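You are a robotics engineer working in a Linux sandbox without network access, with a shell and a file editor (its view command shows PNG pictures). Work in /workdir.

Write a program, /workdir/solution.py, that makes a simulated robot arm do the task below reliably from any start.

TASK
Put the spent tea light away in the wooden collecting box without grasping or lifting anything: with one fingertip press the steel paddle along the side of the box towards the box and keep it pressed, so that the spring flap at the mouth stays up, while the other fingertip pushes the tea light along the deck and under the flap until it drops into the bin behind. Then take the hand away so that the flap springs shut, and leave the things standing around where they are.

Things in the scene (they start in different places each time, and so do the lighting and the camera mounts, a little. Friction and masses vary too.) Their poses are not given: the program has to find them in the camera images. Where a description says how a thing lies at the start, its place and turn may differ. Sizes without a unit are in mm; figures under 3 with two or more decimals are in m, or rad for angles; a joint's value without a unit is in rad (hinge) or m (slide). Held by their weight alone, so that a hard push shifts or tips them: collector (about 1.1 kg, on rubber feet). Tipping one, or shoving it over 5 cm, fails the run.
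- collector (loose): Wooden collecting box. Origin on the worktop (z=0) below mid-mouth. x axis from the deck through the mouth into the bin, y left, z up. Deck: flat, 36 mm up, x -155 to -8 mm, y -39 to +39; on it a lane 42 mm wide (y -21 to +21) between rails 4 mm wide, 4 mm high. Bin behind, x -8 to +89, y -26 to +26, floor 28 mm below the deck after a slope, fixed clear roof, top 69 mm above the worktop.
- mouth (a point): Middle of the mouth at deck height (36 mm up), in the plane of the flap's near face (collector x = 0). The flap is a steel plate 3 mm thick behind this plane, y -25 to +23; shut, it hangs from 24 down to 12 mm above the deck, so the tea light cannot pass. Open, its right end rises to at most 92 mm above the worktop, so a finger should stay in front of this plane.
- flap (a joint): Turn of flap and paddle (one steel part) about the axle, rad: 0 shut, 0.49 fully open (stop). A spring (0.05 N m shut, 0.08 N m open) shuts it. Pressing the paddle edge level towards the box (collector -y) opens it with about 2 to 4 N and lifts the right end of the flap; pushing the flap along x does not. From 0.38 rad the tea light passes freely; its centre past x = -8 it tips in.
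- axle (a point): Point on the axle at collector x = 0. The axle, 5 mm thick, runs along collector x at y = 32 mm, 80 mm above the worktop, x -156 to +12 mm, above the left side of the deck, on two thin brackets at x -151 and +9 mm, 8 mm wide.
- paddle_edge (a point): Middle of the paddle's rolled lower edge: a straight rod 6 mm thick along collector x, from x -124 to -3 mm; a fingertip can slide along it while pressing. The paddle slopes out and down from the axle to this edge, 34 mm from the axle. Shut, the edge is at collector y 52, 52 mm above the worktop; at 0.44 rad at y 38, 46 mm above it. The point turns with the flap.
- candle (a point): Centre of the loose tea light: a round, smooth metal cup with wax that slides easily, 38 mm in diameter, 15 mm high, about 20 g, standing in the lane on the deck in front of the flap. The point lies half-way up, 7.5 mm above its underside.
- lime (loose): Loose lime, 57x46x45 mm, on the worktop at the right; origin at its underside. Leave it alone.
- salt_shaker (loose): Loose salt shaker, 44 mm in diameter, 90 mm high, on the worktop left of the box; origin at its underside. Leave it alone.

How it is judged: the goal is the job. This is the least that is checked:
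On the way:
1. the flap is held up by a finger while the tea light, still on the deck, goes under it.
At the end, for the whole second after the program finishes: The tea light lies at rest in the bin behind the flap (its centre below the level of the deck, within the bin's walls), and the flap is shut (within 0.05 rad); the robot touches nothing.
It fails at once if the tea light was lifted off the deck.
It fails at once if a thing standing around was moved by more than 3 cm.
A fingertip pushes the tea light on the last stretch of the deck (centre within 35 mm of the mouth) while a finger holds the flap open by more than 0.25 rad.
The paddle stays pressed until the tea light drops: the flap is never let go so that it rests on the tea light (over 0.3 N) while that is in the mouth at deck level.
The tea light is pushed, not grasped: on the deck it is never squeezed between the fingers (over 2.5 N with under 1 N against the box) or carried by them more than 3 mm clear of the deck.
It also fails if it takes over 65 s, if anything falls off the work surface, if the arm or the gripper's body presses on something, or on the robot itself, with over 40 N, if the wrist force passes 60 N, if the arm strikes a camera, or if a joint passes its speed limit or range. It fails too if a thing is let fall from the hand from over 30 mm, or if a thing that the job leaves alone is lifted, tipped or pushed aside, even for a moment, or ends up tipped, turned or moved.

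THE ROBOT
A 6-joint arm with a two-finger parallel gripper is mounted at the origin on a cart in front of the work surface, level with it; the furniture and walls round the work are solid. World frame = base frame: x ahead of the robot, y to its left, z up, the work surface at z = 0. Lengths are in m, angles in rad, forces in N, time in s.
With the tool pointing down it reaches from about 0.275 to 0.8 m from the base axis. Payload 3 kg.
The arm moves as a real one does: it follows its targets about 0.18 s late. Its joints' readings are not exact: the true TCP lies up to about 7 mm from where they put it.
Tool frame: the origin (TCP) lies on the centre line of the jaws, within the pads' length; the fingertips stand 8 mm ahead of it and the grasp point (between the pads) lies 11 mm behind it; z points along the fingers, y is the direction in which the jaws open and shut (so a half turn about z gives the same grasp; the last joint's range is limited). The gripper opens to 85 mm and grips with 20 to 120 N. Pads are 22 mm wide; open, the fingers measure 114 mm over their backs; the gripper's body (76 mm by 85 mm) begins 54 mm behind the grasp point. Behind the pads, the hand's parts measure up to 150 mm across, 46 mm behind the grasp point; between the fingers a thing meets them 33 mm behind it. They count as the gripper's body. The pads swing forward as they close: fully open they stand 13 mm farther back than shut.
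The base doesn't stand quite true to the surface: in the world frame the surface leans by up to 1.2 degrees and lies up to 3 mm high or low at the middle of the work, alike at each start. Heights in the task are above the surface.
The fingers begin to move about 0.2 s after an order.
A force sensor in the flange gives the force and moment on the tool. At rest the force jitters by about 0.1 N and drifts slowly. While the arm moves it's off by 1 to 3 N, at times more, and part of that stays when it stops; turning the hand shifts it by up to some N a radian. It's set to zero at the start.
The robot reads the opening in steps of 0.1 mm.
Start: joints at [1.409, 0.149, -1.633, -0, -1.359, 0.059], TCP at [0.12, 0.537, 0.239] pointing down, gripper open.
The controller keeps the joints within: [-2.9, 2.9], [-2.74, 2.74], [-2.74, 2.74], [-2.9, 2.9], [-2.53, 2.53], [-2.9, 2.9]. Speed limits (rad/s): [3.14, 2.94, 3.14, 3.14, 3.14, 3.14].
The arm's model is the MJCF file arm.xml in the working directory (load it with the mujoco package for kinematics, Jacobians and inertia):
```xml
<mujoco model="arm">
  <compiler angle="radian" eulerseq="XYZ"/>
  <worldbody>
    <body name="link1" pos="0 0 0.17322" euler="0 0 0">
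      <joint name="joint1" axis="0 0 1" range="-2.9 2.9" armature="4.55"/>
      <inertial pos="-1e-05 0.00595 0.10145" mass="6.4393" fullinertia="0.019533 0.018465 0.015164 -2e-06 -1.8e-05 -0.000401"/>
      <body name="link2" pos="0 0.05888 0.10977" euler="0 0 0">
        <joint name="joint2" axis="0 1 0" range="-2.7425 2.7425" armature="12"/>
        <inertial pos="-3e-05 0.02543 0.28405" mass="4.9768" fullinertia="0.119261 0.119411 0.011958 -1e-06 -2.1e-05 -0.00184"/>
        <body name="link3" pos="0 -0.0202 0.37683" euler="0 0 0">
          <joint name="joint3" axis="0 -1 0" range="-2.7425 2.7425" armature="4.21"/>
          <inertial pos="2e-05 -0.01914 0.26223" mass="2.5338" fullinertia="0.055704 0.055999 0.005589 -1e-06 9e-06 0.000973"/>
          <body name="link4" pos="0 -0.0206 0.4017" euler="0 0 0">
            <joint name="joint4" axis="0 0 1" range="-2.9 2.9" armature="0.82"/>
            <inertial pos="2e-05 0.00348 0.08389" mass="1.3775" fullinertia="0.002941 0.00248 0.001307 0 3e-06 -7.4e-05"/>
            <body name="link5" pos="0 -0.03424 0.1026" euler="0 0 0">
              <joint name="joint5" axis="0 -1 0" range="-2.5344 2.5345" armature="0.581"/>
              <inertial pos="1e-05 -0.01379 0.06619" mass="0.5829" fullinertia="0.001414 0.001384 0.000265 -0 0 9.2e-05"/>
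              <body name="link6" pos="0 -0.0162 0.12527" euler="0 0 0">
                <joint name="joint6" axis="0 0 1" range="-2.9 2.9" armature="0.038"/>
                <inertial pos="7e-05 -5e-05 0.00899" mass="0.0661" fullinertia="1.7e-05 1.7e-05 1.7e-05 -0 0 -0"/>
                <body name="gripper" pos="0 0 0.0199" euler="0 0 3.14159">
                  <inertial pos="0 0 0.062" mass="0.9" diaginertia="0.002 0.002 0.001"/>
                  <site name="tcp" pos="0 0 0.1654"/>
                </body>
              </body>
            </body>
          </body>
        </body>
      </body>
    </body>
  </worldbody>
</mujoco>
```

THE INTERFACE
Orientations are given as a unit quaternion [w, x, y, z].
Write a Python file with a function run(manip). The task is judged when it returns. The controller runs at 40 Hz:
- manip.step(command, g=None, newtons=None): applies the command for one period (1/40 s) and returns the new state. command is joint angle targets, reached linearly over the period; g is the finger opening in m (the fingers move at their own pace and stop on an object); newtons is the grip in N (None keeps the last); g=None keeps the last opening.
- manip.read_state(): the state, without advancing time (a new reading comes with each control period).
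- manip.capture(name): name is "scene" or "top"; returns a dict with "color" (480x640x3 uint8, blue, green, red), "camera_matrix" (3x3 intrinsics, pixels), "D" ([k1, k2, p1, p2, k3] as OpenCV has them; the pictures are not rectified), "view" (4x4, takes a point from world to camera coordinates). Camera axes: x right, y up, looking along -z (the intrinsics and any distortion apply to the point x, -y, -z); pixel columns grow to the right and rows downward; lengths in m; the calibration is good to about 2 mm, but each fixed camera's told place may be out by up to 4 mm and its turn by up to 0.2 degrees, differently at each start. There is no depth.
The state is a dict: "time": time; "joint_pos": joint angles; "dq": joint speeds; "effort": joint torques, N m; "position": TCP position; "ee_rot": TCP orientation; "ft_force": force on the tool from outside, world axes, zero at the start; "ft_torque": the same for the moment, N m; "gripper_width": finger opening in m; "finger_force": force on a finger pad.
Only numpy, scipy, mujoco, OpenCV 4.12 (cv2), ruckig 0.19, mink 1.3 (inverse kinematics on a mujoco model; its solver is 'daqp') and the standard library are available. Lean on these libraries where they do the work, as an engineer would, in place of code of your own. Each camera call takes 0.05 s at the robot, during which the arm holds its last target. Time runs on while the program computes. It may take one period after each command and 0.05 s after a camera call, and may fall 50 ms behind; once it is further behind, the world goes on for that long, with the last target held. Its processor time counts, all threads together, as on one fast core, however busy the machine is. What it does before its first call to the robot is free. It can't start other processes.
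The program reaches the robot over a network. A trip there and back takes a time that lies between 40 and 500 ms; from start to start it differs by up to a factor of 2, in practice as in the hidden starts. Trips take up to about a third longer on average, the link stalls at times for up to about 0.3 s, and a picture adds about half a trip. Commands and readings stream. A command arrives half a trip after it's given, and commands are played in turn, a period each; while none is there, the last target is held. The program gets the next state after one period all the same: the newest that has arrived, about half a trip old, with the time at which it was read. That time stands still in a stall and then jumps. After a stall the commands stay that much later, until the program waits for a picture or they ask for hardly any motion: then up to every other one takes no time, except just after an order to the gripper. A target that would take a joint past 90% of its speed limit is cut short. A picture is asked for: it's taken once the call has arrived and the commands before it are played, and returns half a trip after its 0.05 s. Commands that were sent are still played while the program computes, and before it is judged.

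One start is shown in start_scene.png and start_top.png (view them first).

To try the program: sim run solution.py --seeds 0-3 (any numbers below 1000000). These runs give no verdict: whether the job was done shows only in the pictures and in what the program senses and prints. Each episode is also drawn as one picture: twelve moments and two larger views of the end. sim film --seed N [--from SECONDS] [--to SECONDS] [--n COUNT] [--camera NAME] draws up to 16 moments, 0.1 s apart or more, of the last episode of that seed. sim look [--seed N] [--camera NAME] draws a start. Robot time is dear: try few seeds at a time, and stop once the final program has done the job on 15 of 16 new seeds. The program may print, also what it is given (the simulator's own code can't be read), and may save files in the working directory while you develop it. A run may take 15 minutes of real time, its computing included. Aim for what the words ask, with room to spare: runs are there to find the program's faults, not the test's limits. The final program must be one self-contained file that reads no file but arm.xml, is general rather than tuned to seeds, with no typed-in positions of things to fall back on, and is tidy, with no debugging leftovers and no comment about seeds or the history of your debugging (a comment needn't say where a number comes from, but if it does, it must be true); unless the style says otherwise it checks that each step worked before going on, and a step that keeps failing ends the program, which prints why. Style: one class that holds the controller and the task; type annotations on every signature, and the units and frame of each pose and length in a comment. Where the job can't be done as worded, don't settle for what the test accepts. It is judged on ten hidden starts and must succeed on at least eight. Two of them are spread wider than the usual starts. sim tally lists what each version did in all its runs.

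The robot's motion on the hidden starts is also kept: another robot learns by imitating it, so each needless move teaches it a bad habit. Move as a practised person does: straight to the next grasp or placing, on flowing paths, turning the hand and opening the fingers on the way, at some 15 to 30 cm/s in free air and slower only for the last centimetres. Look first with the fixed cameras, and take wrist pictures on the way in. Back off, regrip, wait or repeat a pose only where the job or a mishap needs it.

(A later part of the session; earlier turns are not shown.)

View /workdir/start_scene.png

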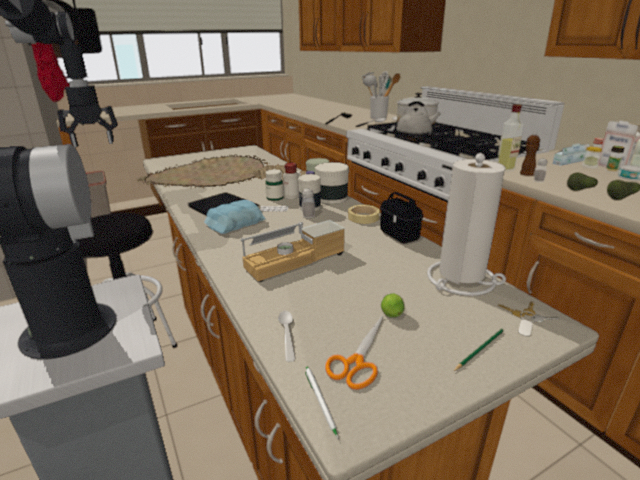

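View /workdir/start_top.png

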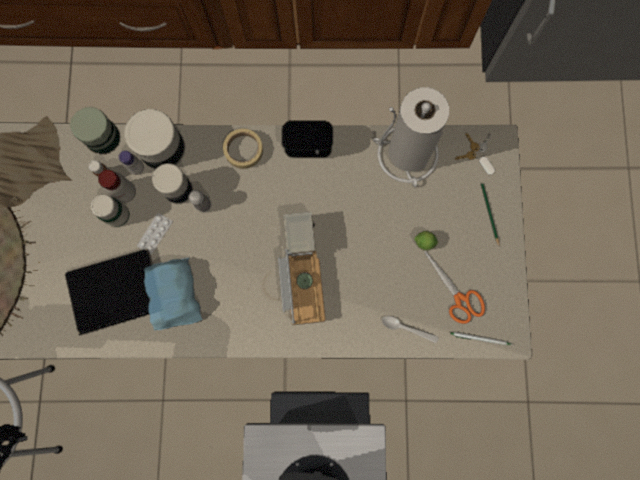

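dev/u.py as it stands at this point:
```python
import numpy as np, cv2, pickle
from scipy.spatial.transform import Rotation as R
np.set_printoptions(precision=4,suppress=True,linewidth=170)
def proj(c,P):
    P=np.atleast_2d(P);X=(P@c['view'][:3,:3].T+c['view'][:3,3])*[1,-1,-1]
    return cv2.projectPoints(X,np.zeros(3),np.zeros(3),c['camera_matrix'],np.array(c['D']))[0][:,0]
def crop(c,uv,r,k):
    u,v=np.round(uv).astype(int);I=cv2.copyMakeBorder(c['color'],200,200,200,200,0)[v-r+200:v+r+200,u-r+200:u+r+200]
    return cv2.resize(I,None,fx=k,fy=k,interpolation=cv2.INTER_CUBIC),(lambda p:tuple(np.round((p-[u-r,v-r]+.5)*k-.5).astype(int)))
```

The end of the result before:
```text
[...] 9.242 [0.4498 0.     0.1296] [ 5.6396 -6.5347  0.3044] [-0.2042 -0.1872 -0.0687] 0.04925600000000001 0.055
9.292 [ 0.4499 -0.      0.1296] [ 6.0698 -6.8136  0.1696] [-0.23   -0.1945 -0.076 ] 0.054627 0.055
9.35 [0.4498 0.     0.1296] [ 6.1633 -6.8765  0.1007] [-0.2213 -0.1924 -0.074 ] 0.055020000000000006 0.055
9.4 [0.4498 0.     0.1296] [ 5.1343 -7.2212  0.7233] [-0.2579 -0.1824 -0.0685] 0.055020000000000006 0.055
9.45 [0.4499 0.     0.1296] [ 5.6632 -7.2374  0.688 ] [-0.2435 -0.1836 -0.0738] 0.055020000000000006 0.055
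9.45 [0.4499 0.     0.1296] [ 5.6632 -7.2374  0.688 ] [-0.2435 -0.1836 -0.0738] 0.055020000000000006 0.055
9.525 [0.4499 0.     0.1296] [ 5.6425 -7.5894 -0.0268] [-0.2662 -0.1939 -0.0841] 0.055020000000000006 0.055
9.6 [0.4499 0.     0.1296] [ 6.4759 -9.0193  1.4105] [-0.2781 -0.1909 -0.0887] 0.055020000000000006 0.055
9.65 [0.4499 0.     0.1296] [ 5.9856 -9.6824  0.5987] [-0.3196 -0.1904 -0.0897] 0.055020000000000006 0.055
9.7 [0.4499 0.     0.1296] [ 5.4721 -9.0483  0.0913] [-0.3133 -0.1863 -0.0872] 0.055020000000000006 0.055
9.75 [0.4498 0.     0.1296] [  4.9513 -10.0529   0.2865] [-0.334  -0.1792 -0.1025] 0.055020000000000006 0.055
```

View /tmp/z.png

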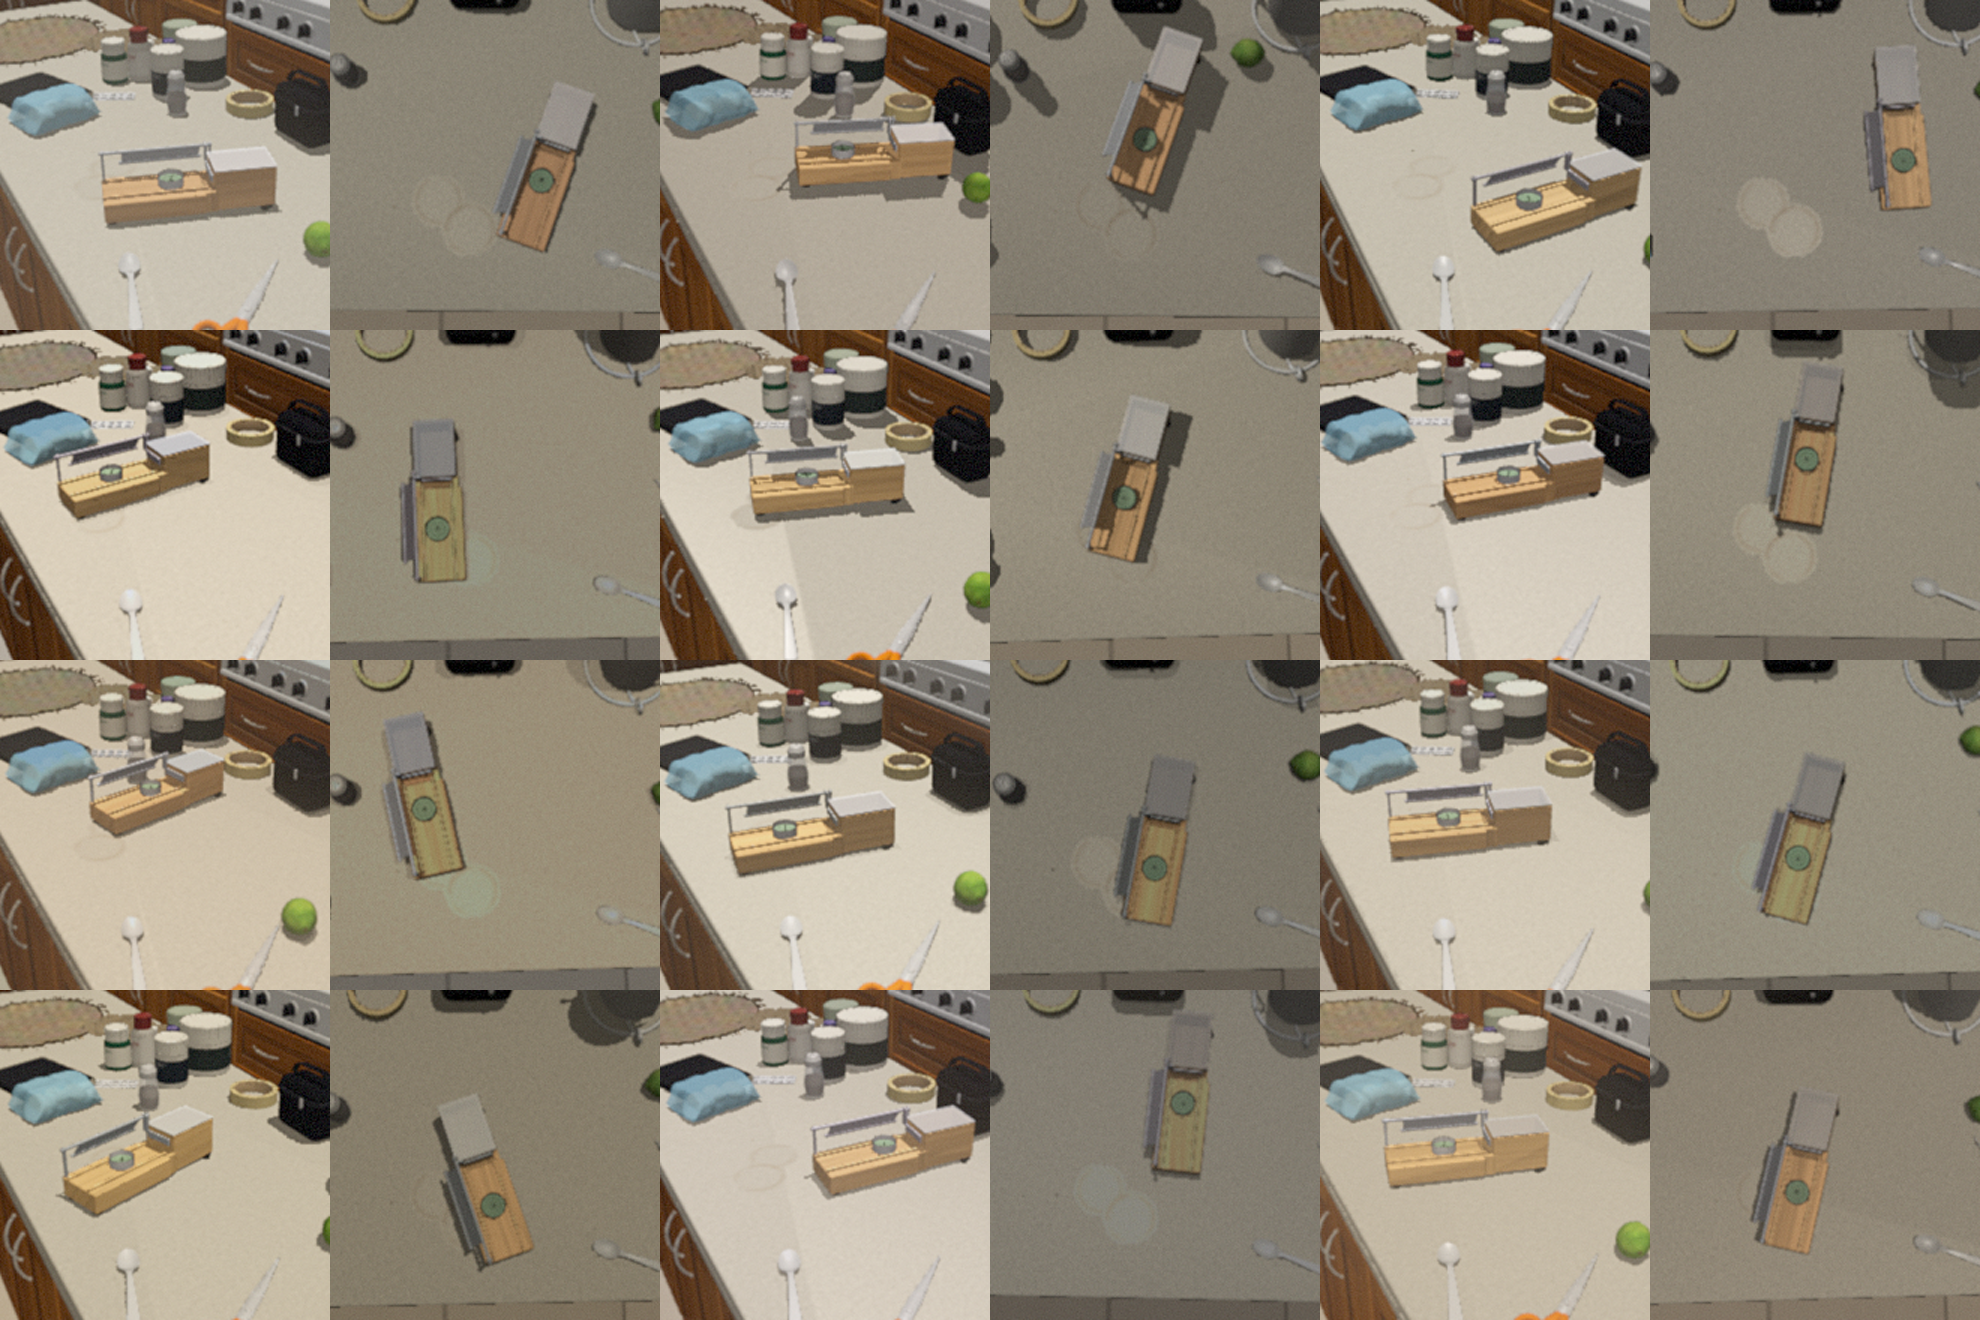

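```bash
cd /workdir; python - <<'E'
import sys,glob;sys.path.insert(0,'dev')
from u import *
rows=[]
for f in sorted(glob.glob('data/s_*')):
    cs=pickle.load(open(f,'rb'))
    for c in cs:
        I=c['color'].astype(np.float32)+4;y=(I[...,2]-I[...,0])/I.sum(2);y-=np.median(y[200:330,240:400]);c['color']=np.clip(80+y*800,0,255).astype(np.uint8)
    rows.append(np.hstack([crop(c,proj(c,np.array([.52,0,.03]))[0],110,1.5)[0] for c in cs]))
cv2.imwrite('/tmp/z.png',np.vstack([np.hstack(rows[i:i+3]) for i in range(0,12,3)]))
E
```

View /tmp/z.png

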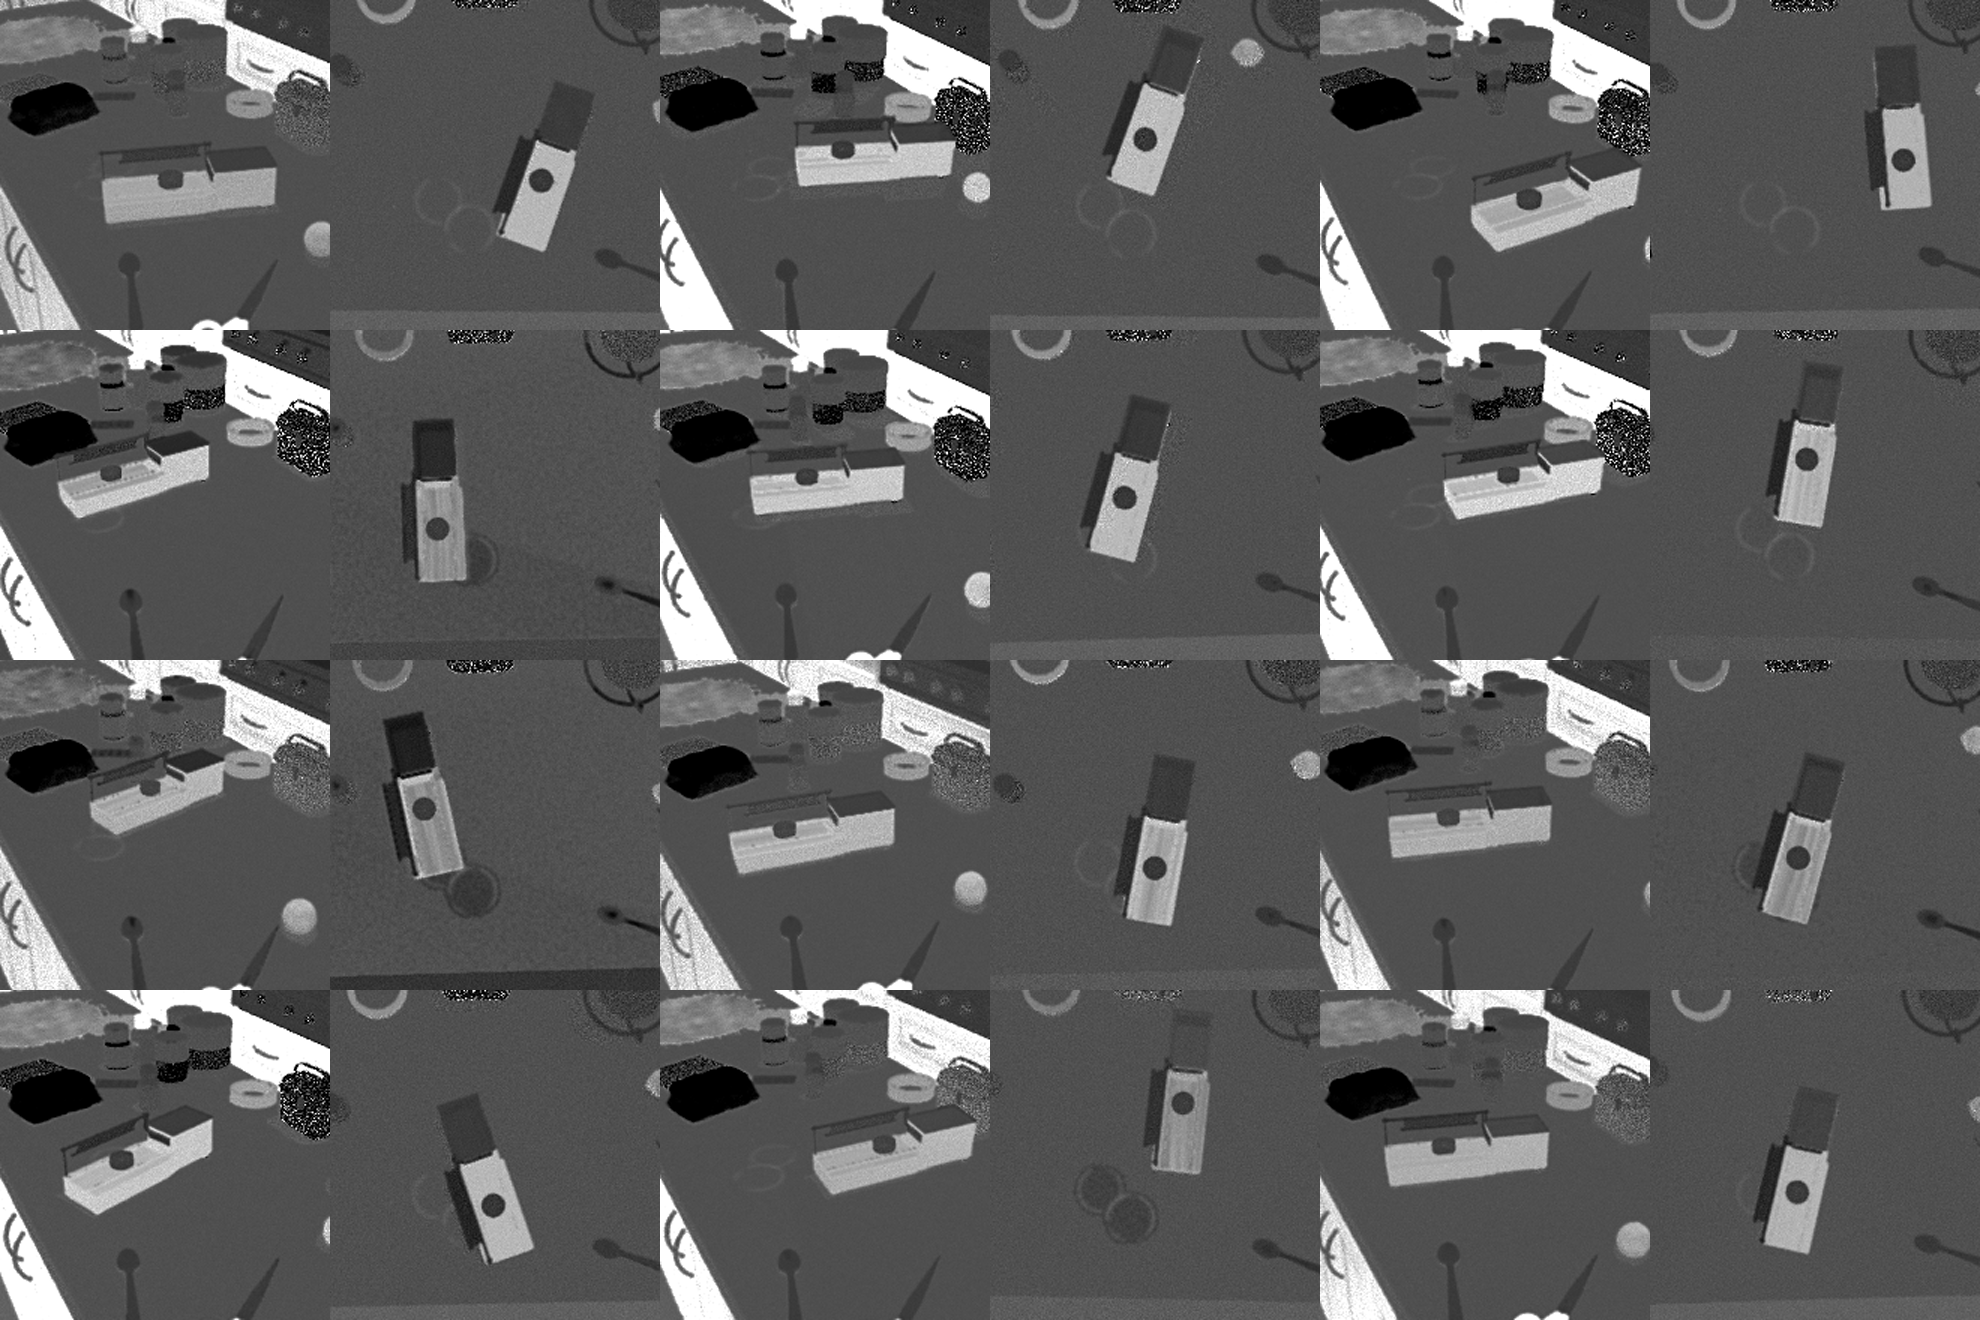

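```bash
cd /workdir; cat > dev/fit.py <<'E'
import sys,glob,time,itertools;sys.path.insert(0,'dev')
from u import *
from scipy.optimize import least_squares
def block(x,y,z): return np.array(list(itertools.product(x,y,z)),float)
def rod(x,y,z,r):
    a=np.arange(8)*np.pi/4;return np.array([(xx,y+r*np.cos(t),z+r*np.sin(t)) for xx in x for t in a])
G=dict(z0=4,bw=30,bx1=93,rx0=5,rz0=66,wx0=-8,wz=36,px0=-124,px1=-3,dx0=-155,dw=39,cr=19,axz=80,rodz=52)
def parts(cx,cy,g=G):
    a=np.arange(20)*np.pi/10;W,S,RF,C=0,1,2,3
    return [(W,block((g['dx0'],-8),(-g['dw'],g['dw']),(g['z0'],36))),
     (W,block((-8,g['bx1']),(-g['bw'],g['bw']),(g['z0'],g['wz']))),
     (S,block((5,13),(30,34),(50,g['axz']+3))),
     (W,block((g['rx0'],g['bx1']),(-g['bw'],g['bw']),(g['z0'],g['rz0']))),
     (RF,block((g['rx0'],g['bx1']),(-g['bw'],g['bw']),(69,69)) ),
     (RF,block((g['rx0'],g['bx1']),(-g['bw'],-g['bw']),(g['rz0'],69)) ),
     (S,block((-155,-147),(30,34),(36,g['axz']))),
     (S,np.array([(x,y,z) for x in(g['px0'],g['px1']) for y,z in((32,g['axz']),(52,g['rodz']))])),
     (S,rod((g['px0'],g['px1']),52,g['rodz'],3)),(S,rod((-156,12),32,g['axz'],2.5)),
     (S,block((0,3),(-25,23),(48,60))),
     (C,np.array([(cx+g['cr']*np.cos(t),cy+g['cr']*np.sin(t),z) for t in a for z in(36,51)]))]
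def warmth(c):
    I=c['color'].astype(np.float32)+4;return (I[...,2]-I[...,0])/I.sum(2)
def render(c,p,roi,g=G):
    ps=parts(p[6],p[7],g);P=np.vstack([b for a,b in ps]);uv=proj(c,(R.from_euler('xyz',p[3:6]/100).apply(P)+p[:3])/1000)
    x,y,w,h=roi;k=4;uv=np.round(((uv-[x,y]+.5)*k-.5)*16).astype(np.int32);im=np.zeros((h*k,w*k,4),np.uint8);i=0
    for a,b in ps:
        col=[0]*4;col[a]=255;cv2.fillConvexPoly(im,cv2.convexHull(uv[i:i+len(b)]),col,8,4);i+=len(b)
    return cv2.GaussianBlur(cv2.resize(im,(w,h),interpolation=cv2.INTER_AREA).astype(np.float32)/255,(0,0),.6)
def coarse(c):
    w=warmth(c);xs=np.arange(250,850,2.5);ys=np.arange(-350,350,2.5);X,Y=np.meshgrid(xs,ys)
    uv=proj(c,np.c_[X.ravel(),Y.ravel(),0*X.ravel()+40]/1000).reshape(*X.shape,2).astype(np.float32)
    o=cv2.remap(w,uv,None,cv2.INTER_LINEAR);o-=np.median(o);o=np.clip(o,-.06,.12)
    n,l,st,ce=cv2.connectedComponentsWithStats(cv2.morphologyEx((o>.045).astype(np.uint8),cv2.MORPH_OPEN,np.ones((3,3))))
    best=None
    for i in range(1,n):
        if st[i,4]<500:continue
        m=l==i;(cx,cy),(a,b),t=cv2.minAreaRect(np.c_[X[m],Y[m]].astype(np.float32))
        if a<b:a,b,t=b,a,t+90
        e=abs(a-150)+abs(b-74)
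        if best is None or e<best[0]:best=e,cx,cy,(t+90)%180-90,m
    e,cx,cy,t,m=best;t=np.radians(t);d=np.array([np.cos(t),np.sin(t)]);org=np.array([cx,cy])+78*d
    lx=(X-org[0])*d[0]+(Y-org[1])*d[1];ly=-(X-org[0])*d[1]+(Y-org[1])*d[0];h=~m&(abs(ly)<18)&(lx<-15)&(lx>-145)
    return np.array([*org,0,0,0,t*100,np.median(lx[h]),0])
def setup(c,p):
    uv=proj(c,(R.from_euler('xyz',p[3:6]/100).apply(np.vstack([b for a,b in parts(p[6],p[7])]))+p[:3])/1000)
    lo=np.floor(uv.min(0)-9).astype(int);hi=np.ceil(uv.max(0)+9).astype(int);roi=(*lo,*(hi-lo))
    return roi,warmth(c)[lo[1]:hi[1],lo[0]:hi[0]]
def lin(c,p,roi,obs,g=G,keys=()):
    M=render(c,p,roi,g);m=cv2.dilate((M.sum(2)>.1).astype(np.uint8),np.ones((7,7)))>0
    A=np.c_[M[m],np.ones(m.sum())];o=obs[m];w=np.ones(len(o))
    for _ in range(3):
        lv=np.linalg.solve(A.T@(A*w[:,None]),A.T@(w*o));r=o-A@lv;s=.2*abs(lv[0]);w=1/(1+(r/s)**2)
    J=[]
    for i in range(8):
        d=np.zeros(8);d[i]=1;J.append((render(c,p+d,roi,g)-render(c,p-d,roi,g))[m]@lv[:4]/2)
    for k in keys:J.append((render(c,p,roi,{**g,k:g[k]+1})-render(c,p,roi,{**g,k:g[k]-1}))[m]@lv[:4]/2)
    J=np.array(J).T;w=w/s**2/9
    return J.T@(J*w[:,None]),J.T@(w*r),M@lv[:4]+lv[4]
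def fit(cs,x=None,g=G,keys=(),it=10):
    if x is None:x=np.r_[coarse(cs[1]),np.zeros(6)]
    x=x.copy();su=[setup(c,x[:8]) for c in cs];n=14+len(keys)
    pr=np.r_[0,0,1/3,1/1.2,1/1.2,0,0,1/2,[1/3]*6,np.zeros(len(keys))]**2
    for _ in range(it):
        H=np.diag(pr);b=-pr*np.r_[x,np.zeros(len(keys))];ims=[]
        for j,c in enumerate(cs):
            T=np.zeros((8+len(keys),n));T[:8,:8]=np.eye(8);T[:3,8+3*j:11+3*j]=np.eye(3);T[8:,14:]=np.eye(len(keys))
            h,bb,im=lin(c,T[:8,:14]@x,*su[j],g,keys);H+=T.T@h@T;b+=T.T@bb;ims.append((su[j][1],im))
        s=np.linalg.solve(H[:14,:14],b[:14]);x+=s
    return x,H,b,ims,s
if __name__=='__main__':
    D=[pickle.load(open(f,'rb')) for f in sorted(glob.glob('data/s_*'))]
    t=time.time();X=[fit(cs)[0] for cs in D];print(time.time()-t)
    g=dict(G);keys=['z0','bw','bx1','rx0','rz0','px0','px1','cr','dx0','dw','rodz']
    for it in range(8):
        HH=np.eye(len(keys))*.3;bb=0;vis=[]
        for i,cs in enumerate(D):
            X[i],H,b,ims,s=fit(cs,X[i],g,keys,1);K=H[14:,:14]@np.linalg.inv(H[:14,:14]);HH+=H[14:,14:]-K@H[:14,14:];bb=bb+b[14:]-K@b[:14]
            if i in(0,2,6):vis.append(np.hstack([cv2.resize(np.pad(a,((0,140-a.shape[0]),(0,w-a.shape[1]))),None,fx=3.5,fy=3.5) for pr,w in zip(ims,(150,95)) for a in pr]))
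        for k,v in zip(keys,np.linalg.solve(HH,bb)):g[k]+=v
    print({k:round(float(v),1) for k,v in g.items()});print(np.round(np.array(X),1))
    cv2.imwrite('/tmp/z.png',np.clip(np.vstack(vis)*900+30,0,255).astype(np.uint8))
E
python dev/fit.py
```

View /tmp/z.png

```text
4.10863184928894
{'z0': 4.3, 'bw': 32.2, 'bx1': 92.9, 'rx0': 2.5, 'rz0': 66.1, 'wx0': -8.0, 'wz': 36.0, 'px0': -123.4, 'px1': -5.5, 'dx0': -154.2, 'dw': 37.8, 'cr': 17.7, 'axz': 80.0, 'rodz': 54.8}
[[ 546.4  -90.6    0.2   -0.6   -0.8  -34.3  -55.1    2.4   -1.     0.6    1.4    1.    -0.6   -1.2]
 [ 634.2  -10.1   -0.4    0.4   -1.5  -33.3  -79.7    1.7    0.7    0.1    0.4   -0.7   -0.1   -0.8]
 [ 608.7 -128.8   -2.2   -1.8   -1.7    6.1  -81.6    0.5    0.1    3.4   -1.3   -0.1   -3.4   -0.9]
 [ 544.5   94.3   -1.7   -0.5   -1.9    3.3  -75.5    1.5    1.5    2.7   -1.2   -1.5   -2.7   -0.4]
 [ 574.9   31.9   -0.4    0.4   -1.7  -29.2  -62.8    1.4   -2.1    2.5   -0.9    2.1   -2.5    0.5]
 [ 630.4    6.9    0.5    0.3   -1.6  -15.7  -56.1    2.    -2.4    3.     1.     2.4   -3.    -0.5]
 [ 601.6  121.8    0.5   -1.3   -1.9   19.9  -53.3    0.6    1.3    1.6    0.1   -1.3   -1.6    0.4]
 [ 525.   -13.8   -1.2   -1.1   -1.3  -19.2  -73.9    1.6   -0.5    1.1   -2.3    0.5   -1.1    1.1]
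 [ 530.3    8.6   -0.    -0.1   -1.8  -29.8  -62.4    0.5    0.7    0.4    0.    -0.7   -0.4   -0.1]
 [ 515.1   25.3   -1.7   -1.3   -1.8   31.6  -73.3    0.3    2.9   -0.7   -1.6   -2.9    0.7   -0.1]
 [ 652.7  -44.1    0.2   -1.3   -1.7   -8.7  -48.7    1.2    1.     3.3    0.2   -1.    -3.3    0.1]
 [ 527.    14.9    0.5    0.    -1.7  -24.7  -66.    -0.7    0.6    0.3    1.8   -0.6   -0.3   -1.3]]
```

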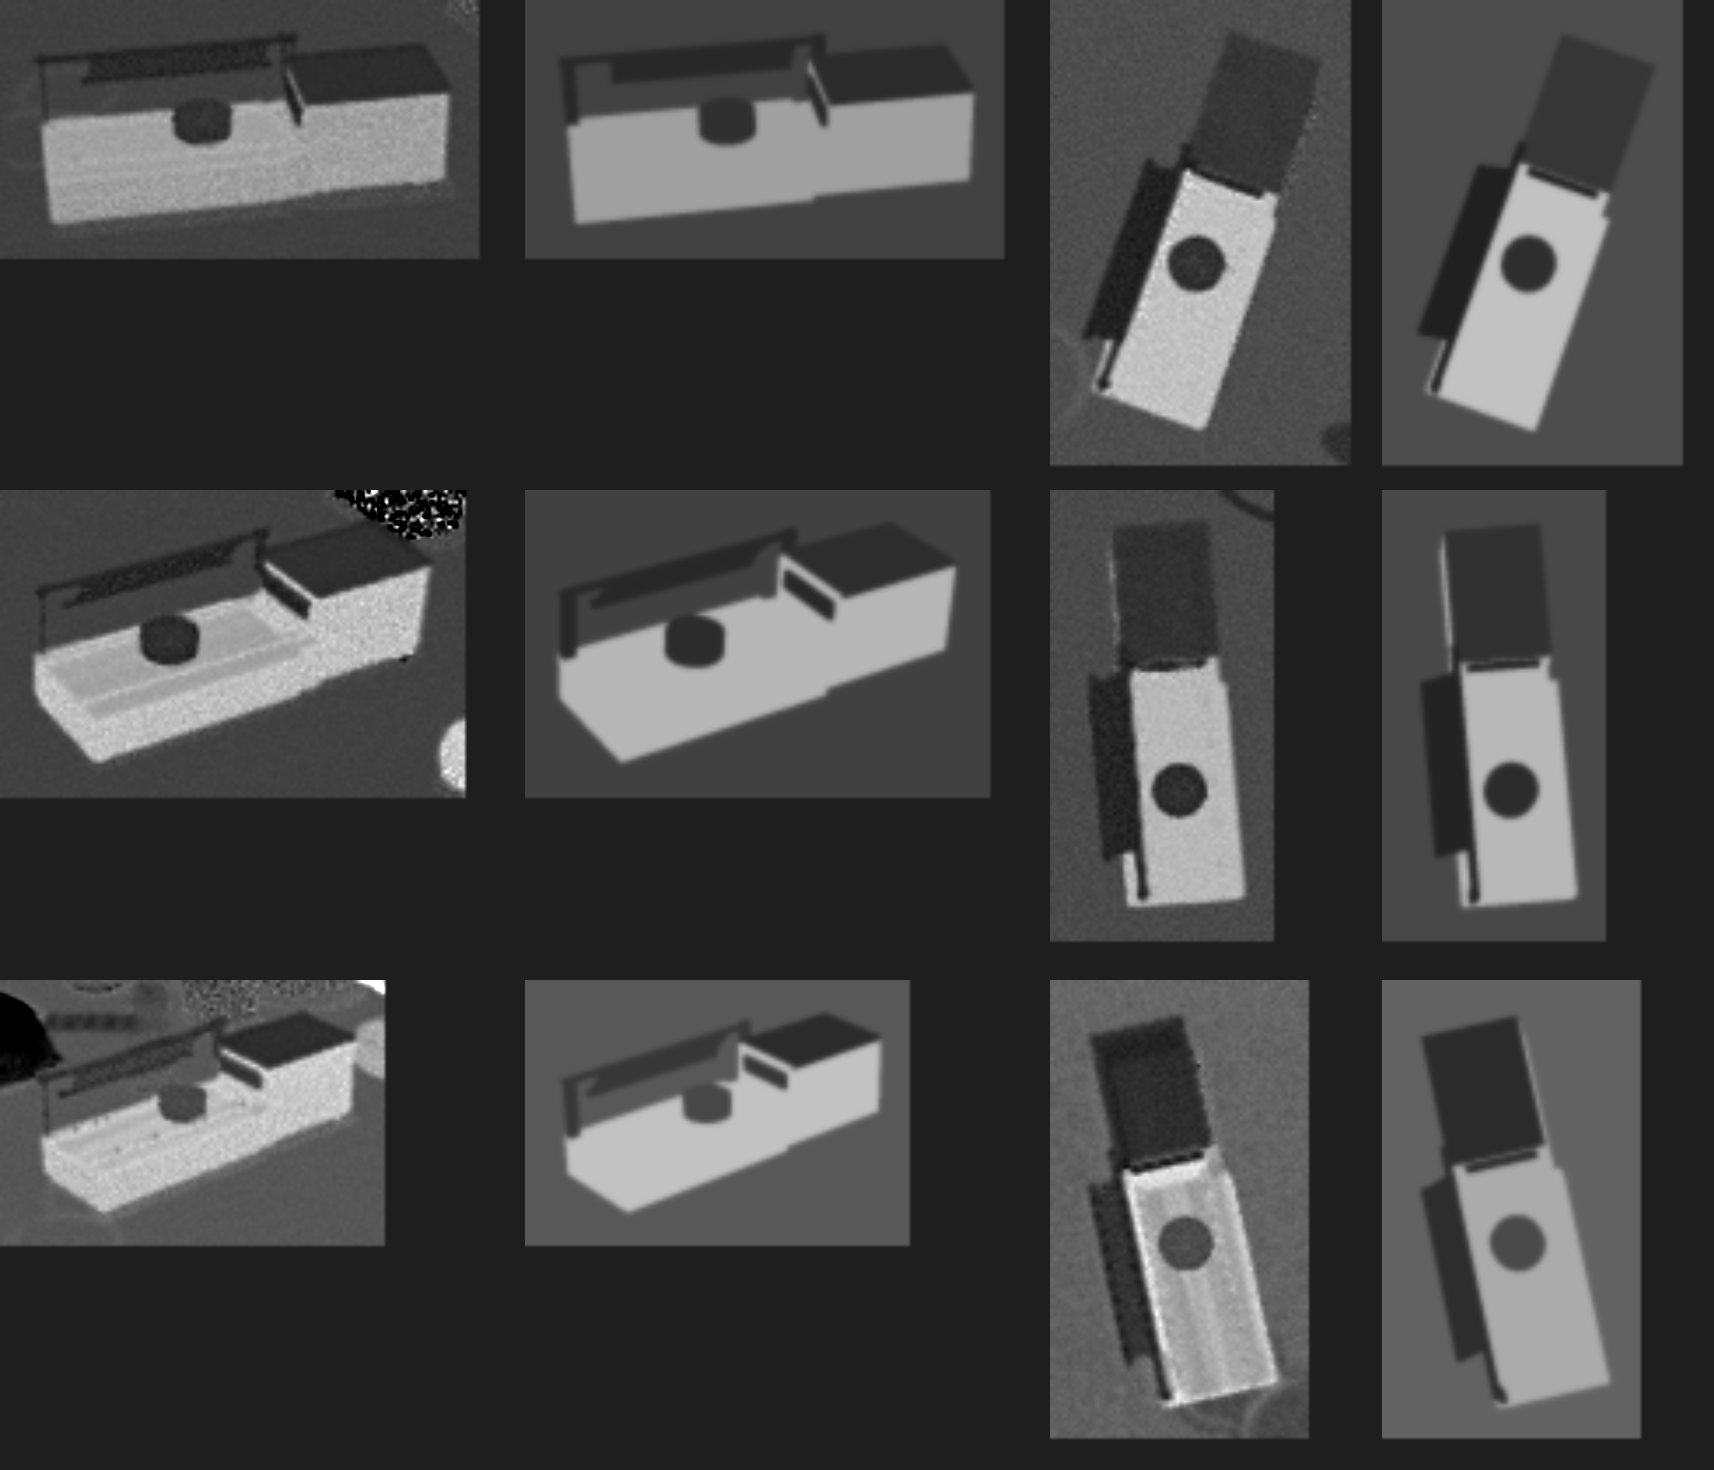

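```bash
cd /workdir; python - <<'E'
import re
s=open('dev/fit.py').read()
s=s.replace("(S,block((5,13),(30,34),(50,g['axz']+3)))","(S,block((7.5,10.5),(28,36),(50,g['axz']+3)))").replace("block((-155,-147),(30,34),(36,g['axz']))","block((-152.5,-149.5),(28,36),(36,g['axz']))")
s=s.replace("for z in(36,51)]))]","for z in(36,51)])),(W,block((-150,-8),(-25,-21),(36,40)))]")
s=s.replace("""    return roi,warmth(c)[lo[1]:hi[1],lo[0]:hi[0]]""","""    return roi,(warmth(c)[lo[1]:hi[1],lo[0]:hi[0]],c['color'][lo[1]:hi[1],lo[0]:hi[0]].sum(2)+12.)""")
a=s.index('def lin');b=s.index('def fit')
s=s[:a]+'''def lin(c,p,roi,obs,g=G,keys=()):
    M=render(c,p,roi,g);m=cv2.dilate((M.sum(2)>.1).astype(np.uint8),np.ones((7,7)))>0
    full=lambda M:np.concatenate([M,1-M.sum(-1,keepdims=True)],-1)
    L=np.linalg.lstsq(full(M[m]),obs[1][m],rcond=None)[0]
    def mix(M):
        A=full(M)*L;return A/A.sum(-1,keepdims=True)
    A=mix(M[m]);o=obs[0][m];w=np.ones(len(o))
    for _ in range(3):
        lv=np.linalg.solve(A.T@(A*w[:,None]),A.T@(w*o));r=o-A@lv;s=.2*abs(lv[0]-lv[4]);w=1/(1+(r/s)**2)
    J=[];f=lambda p,g:mix(render(c,p,roi,g)[m])@lv
    for i in range(8):
        d=np.zeros(8);d[i]=1;J.append((f(p+d,g)-f(p-d,g))/2)
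    for k in keys:J.append((f(p,{**g,k:g[k]+1})-f(p,{**g,k:g[k]-1}))/2)
    J=np.array(J).T;w=w/s**2/9
    return J.T@(J*w[:,None]),J.T@(w*r),mix(M)@lv
'''+s[b:].replace("su[j][1],im","su[j][1][0],im")
s=s.replace("keys=['z0','bw','bx1','rx0','rz0','px0','px1','cr','dx0','dw','rodz']","keys=sys.argv[1].split(',')")
s=s.replace("print(np.round(np.array(X),1))","print(np.round(np.array(X),1));print(np.array([R.from_euler('xyz',x[3:6]/100).apply([0,0,100])[:2] for x in X]).T)")
open('dev/fit.py','w').write(s)
E
python dev/fit.py z0,bw,bx1,rx0,rz0,px0,px1,cr,dx0,dw,rodz;python dev/fit.py z0,bw,bx1,rx0,rz0
```

```text
6.601151466369629
{'z0': 4.4, 'bw': 32.3, 'bx1': 92.9, 'rx0': 2.6, 'rz0': 66.8, 'wx0': -8.0, 'wz': 36.0, 'px0': -123.4, 'px1': -5.3, 'dx0': -154.2, 'dw': 37.8, 'cr': 17.9, 'axz': 80.0, 'rodz': 54.9}
[[ 546.1  -90.9    0.6   -0.5   -0.9  -34.3  -55.     2.3   -1.1    0.2    1.2    1.1   -0.2   -0.6]
 [ 634.2  -10.1   -0.1    0.1   -1.5  -33.2  -79.8    1.6    0.7    0.2   -0.1   -0.7   -0.2   -0. ]
 [ 608.5 -129.1   -2.    -1.5   -1.8    6.1  -81.6    0.4   -0.1    3.    -1.     0.1   -3.    -0.9]
 [ 544.1   93.7   -1.    -0.3   -2.2    3.4  -75.4    1.6    1.4    2.2   -1.6   -1.4   -2.2    0.6]
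 [ 574.5   31.1    0.1    0.2   -1.7  -29.1  -62.7    1.2   -2.4    1.8   -1.     2.4   -1.8    1.1]
 [ 630.     6.2    1.     0.3   -1.8  -15.7  -56.1    2.1   -2.6    2.4    0.9    2.6   -2.4    0.1]
 [ 601.4  121.4    1.    -1.3   -2.1   19.9  -53.2    0.6    1.5    1.4   -0.3   -1.5   -1.4    1.3]
 [ 524.8  -14.    -1.2   -1.    -1.3  -19.1  -73.8    1.6   -0.6    0.8   -2.2    0.6   -0.8    1. ]
 [ 530.     7.9    0.4   -0.1   -1.8  -29.8  -62.4    0.5    0.5   -0.2    0.    -0.5    0.2    0.3]
 [ 515.    25.2   -1.7   -0.9   -1.9   31.5  -73.2    0.4    2.9   -1.    -1.4   -2.9    1.    -0.3]
 [ 652.1  -45.     0.5   -1.3   -1.7   -8.7  -48.7    1.2    0.5    2.5    0.7   -0.5   -2.5   -0.2]
 [ 526.8   14.8    0.9    0.4   -1.6  -24.7  -66.    -0.8    0.6    0.2    1.4   -0.6   -0.2   -0.6]]
[[-0.6522 -1.4447 -1.8433 -2.1755 -1.7149 -1.8269 -2.3074 -1.0475 -1.6835 -2.0975 -1.5865 -1.6734]
 [ 0.7435  0.3468  1.3934  0.2536  0.2604  0.0032  0.9093  1.2016  0.6196  0.2199  1.4172  0.0592]]
6.9896674156188965
{'z0': 5.2, 'bw': 32.7, 'bx1': 92.7, 'rx0': 2.6, 'rz0': 67.6, 'wx0': -8.0, 'wz': 36.0, 'px0': -124.0, 'px1': -3.0, 'dx0': -155.0, 'dw': 39.0, 'cr': 19.0, 'axz': 80.0, 'rodz': 52.0}
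[[ 547.2  -90.1   -1.1    0.4   -0.9  -34.5  -55.2    1.9   -1.3    0.5    2.3    1.3   -0.5   -3.3]
 [ 635.5   -9.    -1.8    1.2   -1.4  -33.3  -80.4    1.2    0.7    0.4    0.9   -0.7   -0.4   -2.6]
 [ 609.3 -128.3   -3.2   -0.9   -1.8    6.   -81.4   -0.2   -0.2    3.3   -0.4    0.2   -3.3   -2.8]
 [ 544.1   93.5   -1.2    0.5   -2.     3.3  -75.5    1.1    1.     1.3   -0.7   -1.    -1.3   -0.5]
 [ 575.9   32.7   -1.4    1.3   -1.8  -29.3  -63.1    0.6   -2.1    2.5   -0.7    2.1   -2.5   -0.6]
 [ 631.1    7.6   -0.1    1.3   -1.8  -15.8  -56.1    1.2   -2.3    2.9    1.     2.3   -2.9   -1.1]
 [ 601.8  122.2   -0.3   -0.6   -1.9   19.8  -52.7    0.5    1.     1.2    0.8   -1.    -1.2   -1.1]
 [ 526.1  -12.7   -3.3   -0.5   -1.4  -19.3  -73.9    1.    -0.3    1.6   -1.6    0.3   -1.6   -1.7]
 [ 530.9    9.    -0.8    0.8   -1.8  -30.   -62.9    0.1    0.7    0.1    0.4   -0.7   -0.1   -1.2]
 [ 515.2   26.5   -2.5    0.5   -2.1   31.4  -73.4    0.     2.9   -1.    -0.9   -2.9    1.    -1.6]
 [ 653.1  -44.1   -0.7   -0.4   -1.7   -8.9  -48.6    1.1    0.5    2.6    1.5   -0.5   -2.6   -2.2]
 [ 528.1   16.3   -1.1    1.4   -1.8  -24.9  -66.2   -1.1    0.8    0.8    2.3   -0.8   -0.8   -3.4]]
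[[-1.0376 -1.7181 -1.8719 -1.9475 -2.0896 -1.936  -2.0075 -1.3056 -1.9733 -1.8436 -1.6946 -2.0472]
 [-0.0983 -0.673   0.7857 -0.5221 -0.7327 -1.0106  0.2259  0.7311 -0.1969 -1.1568  0.5929 -0.9431]]
```

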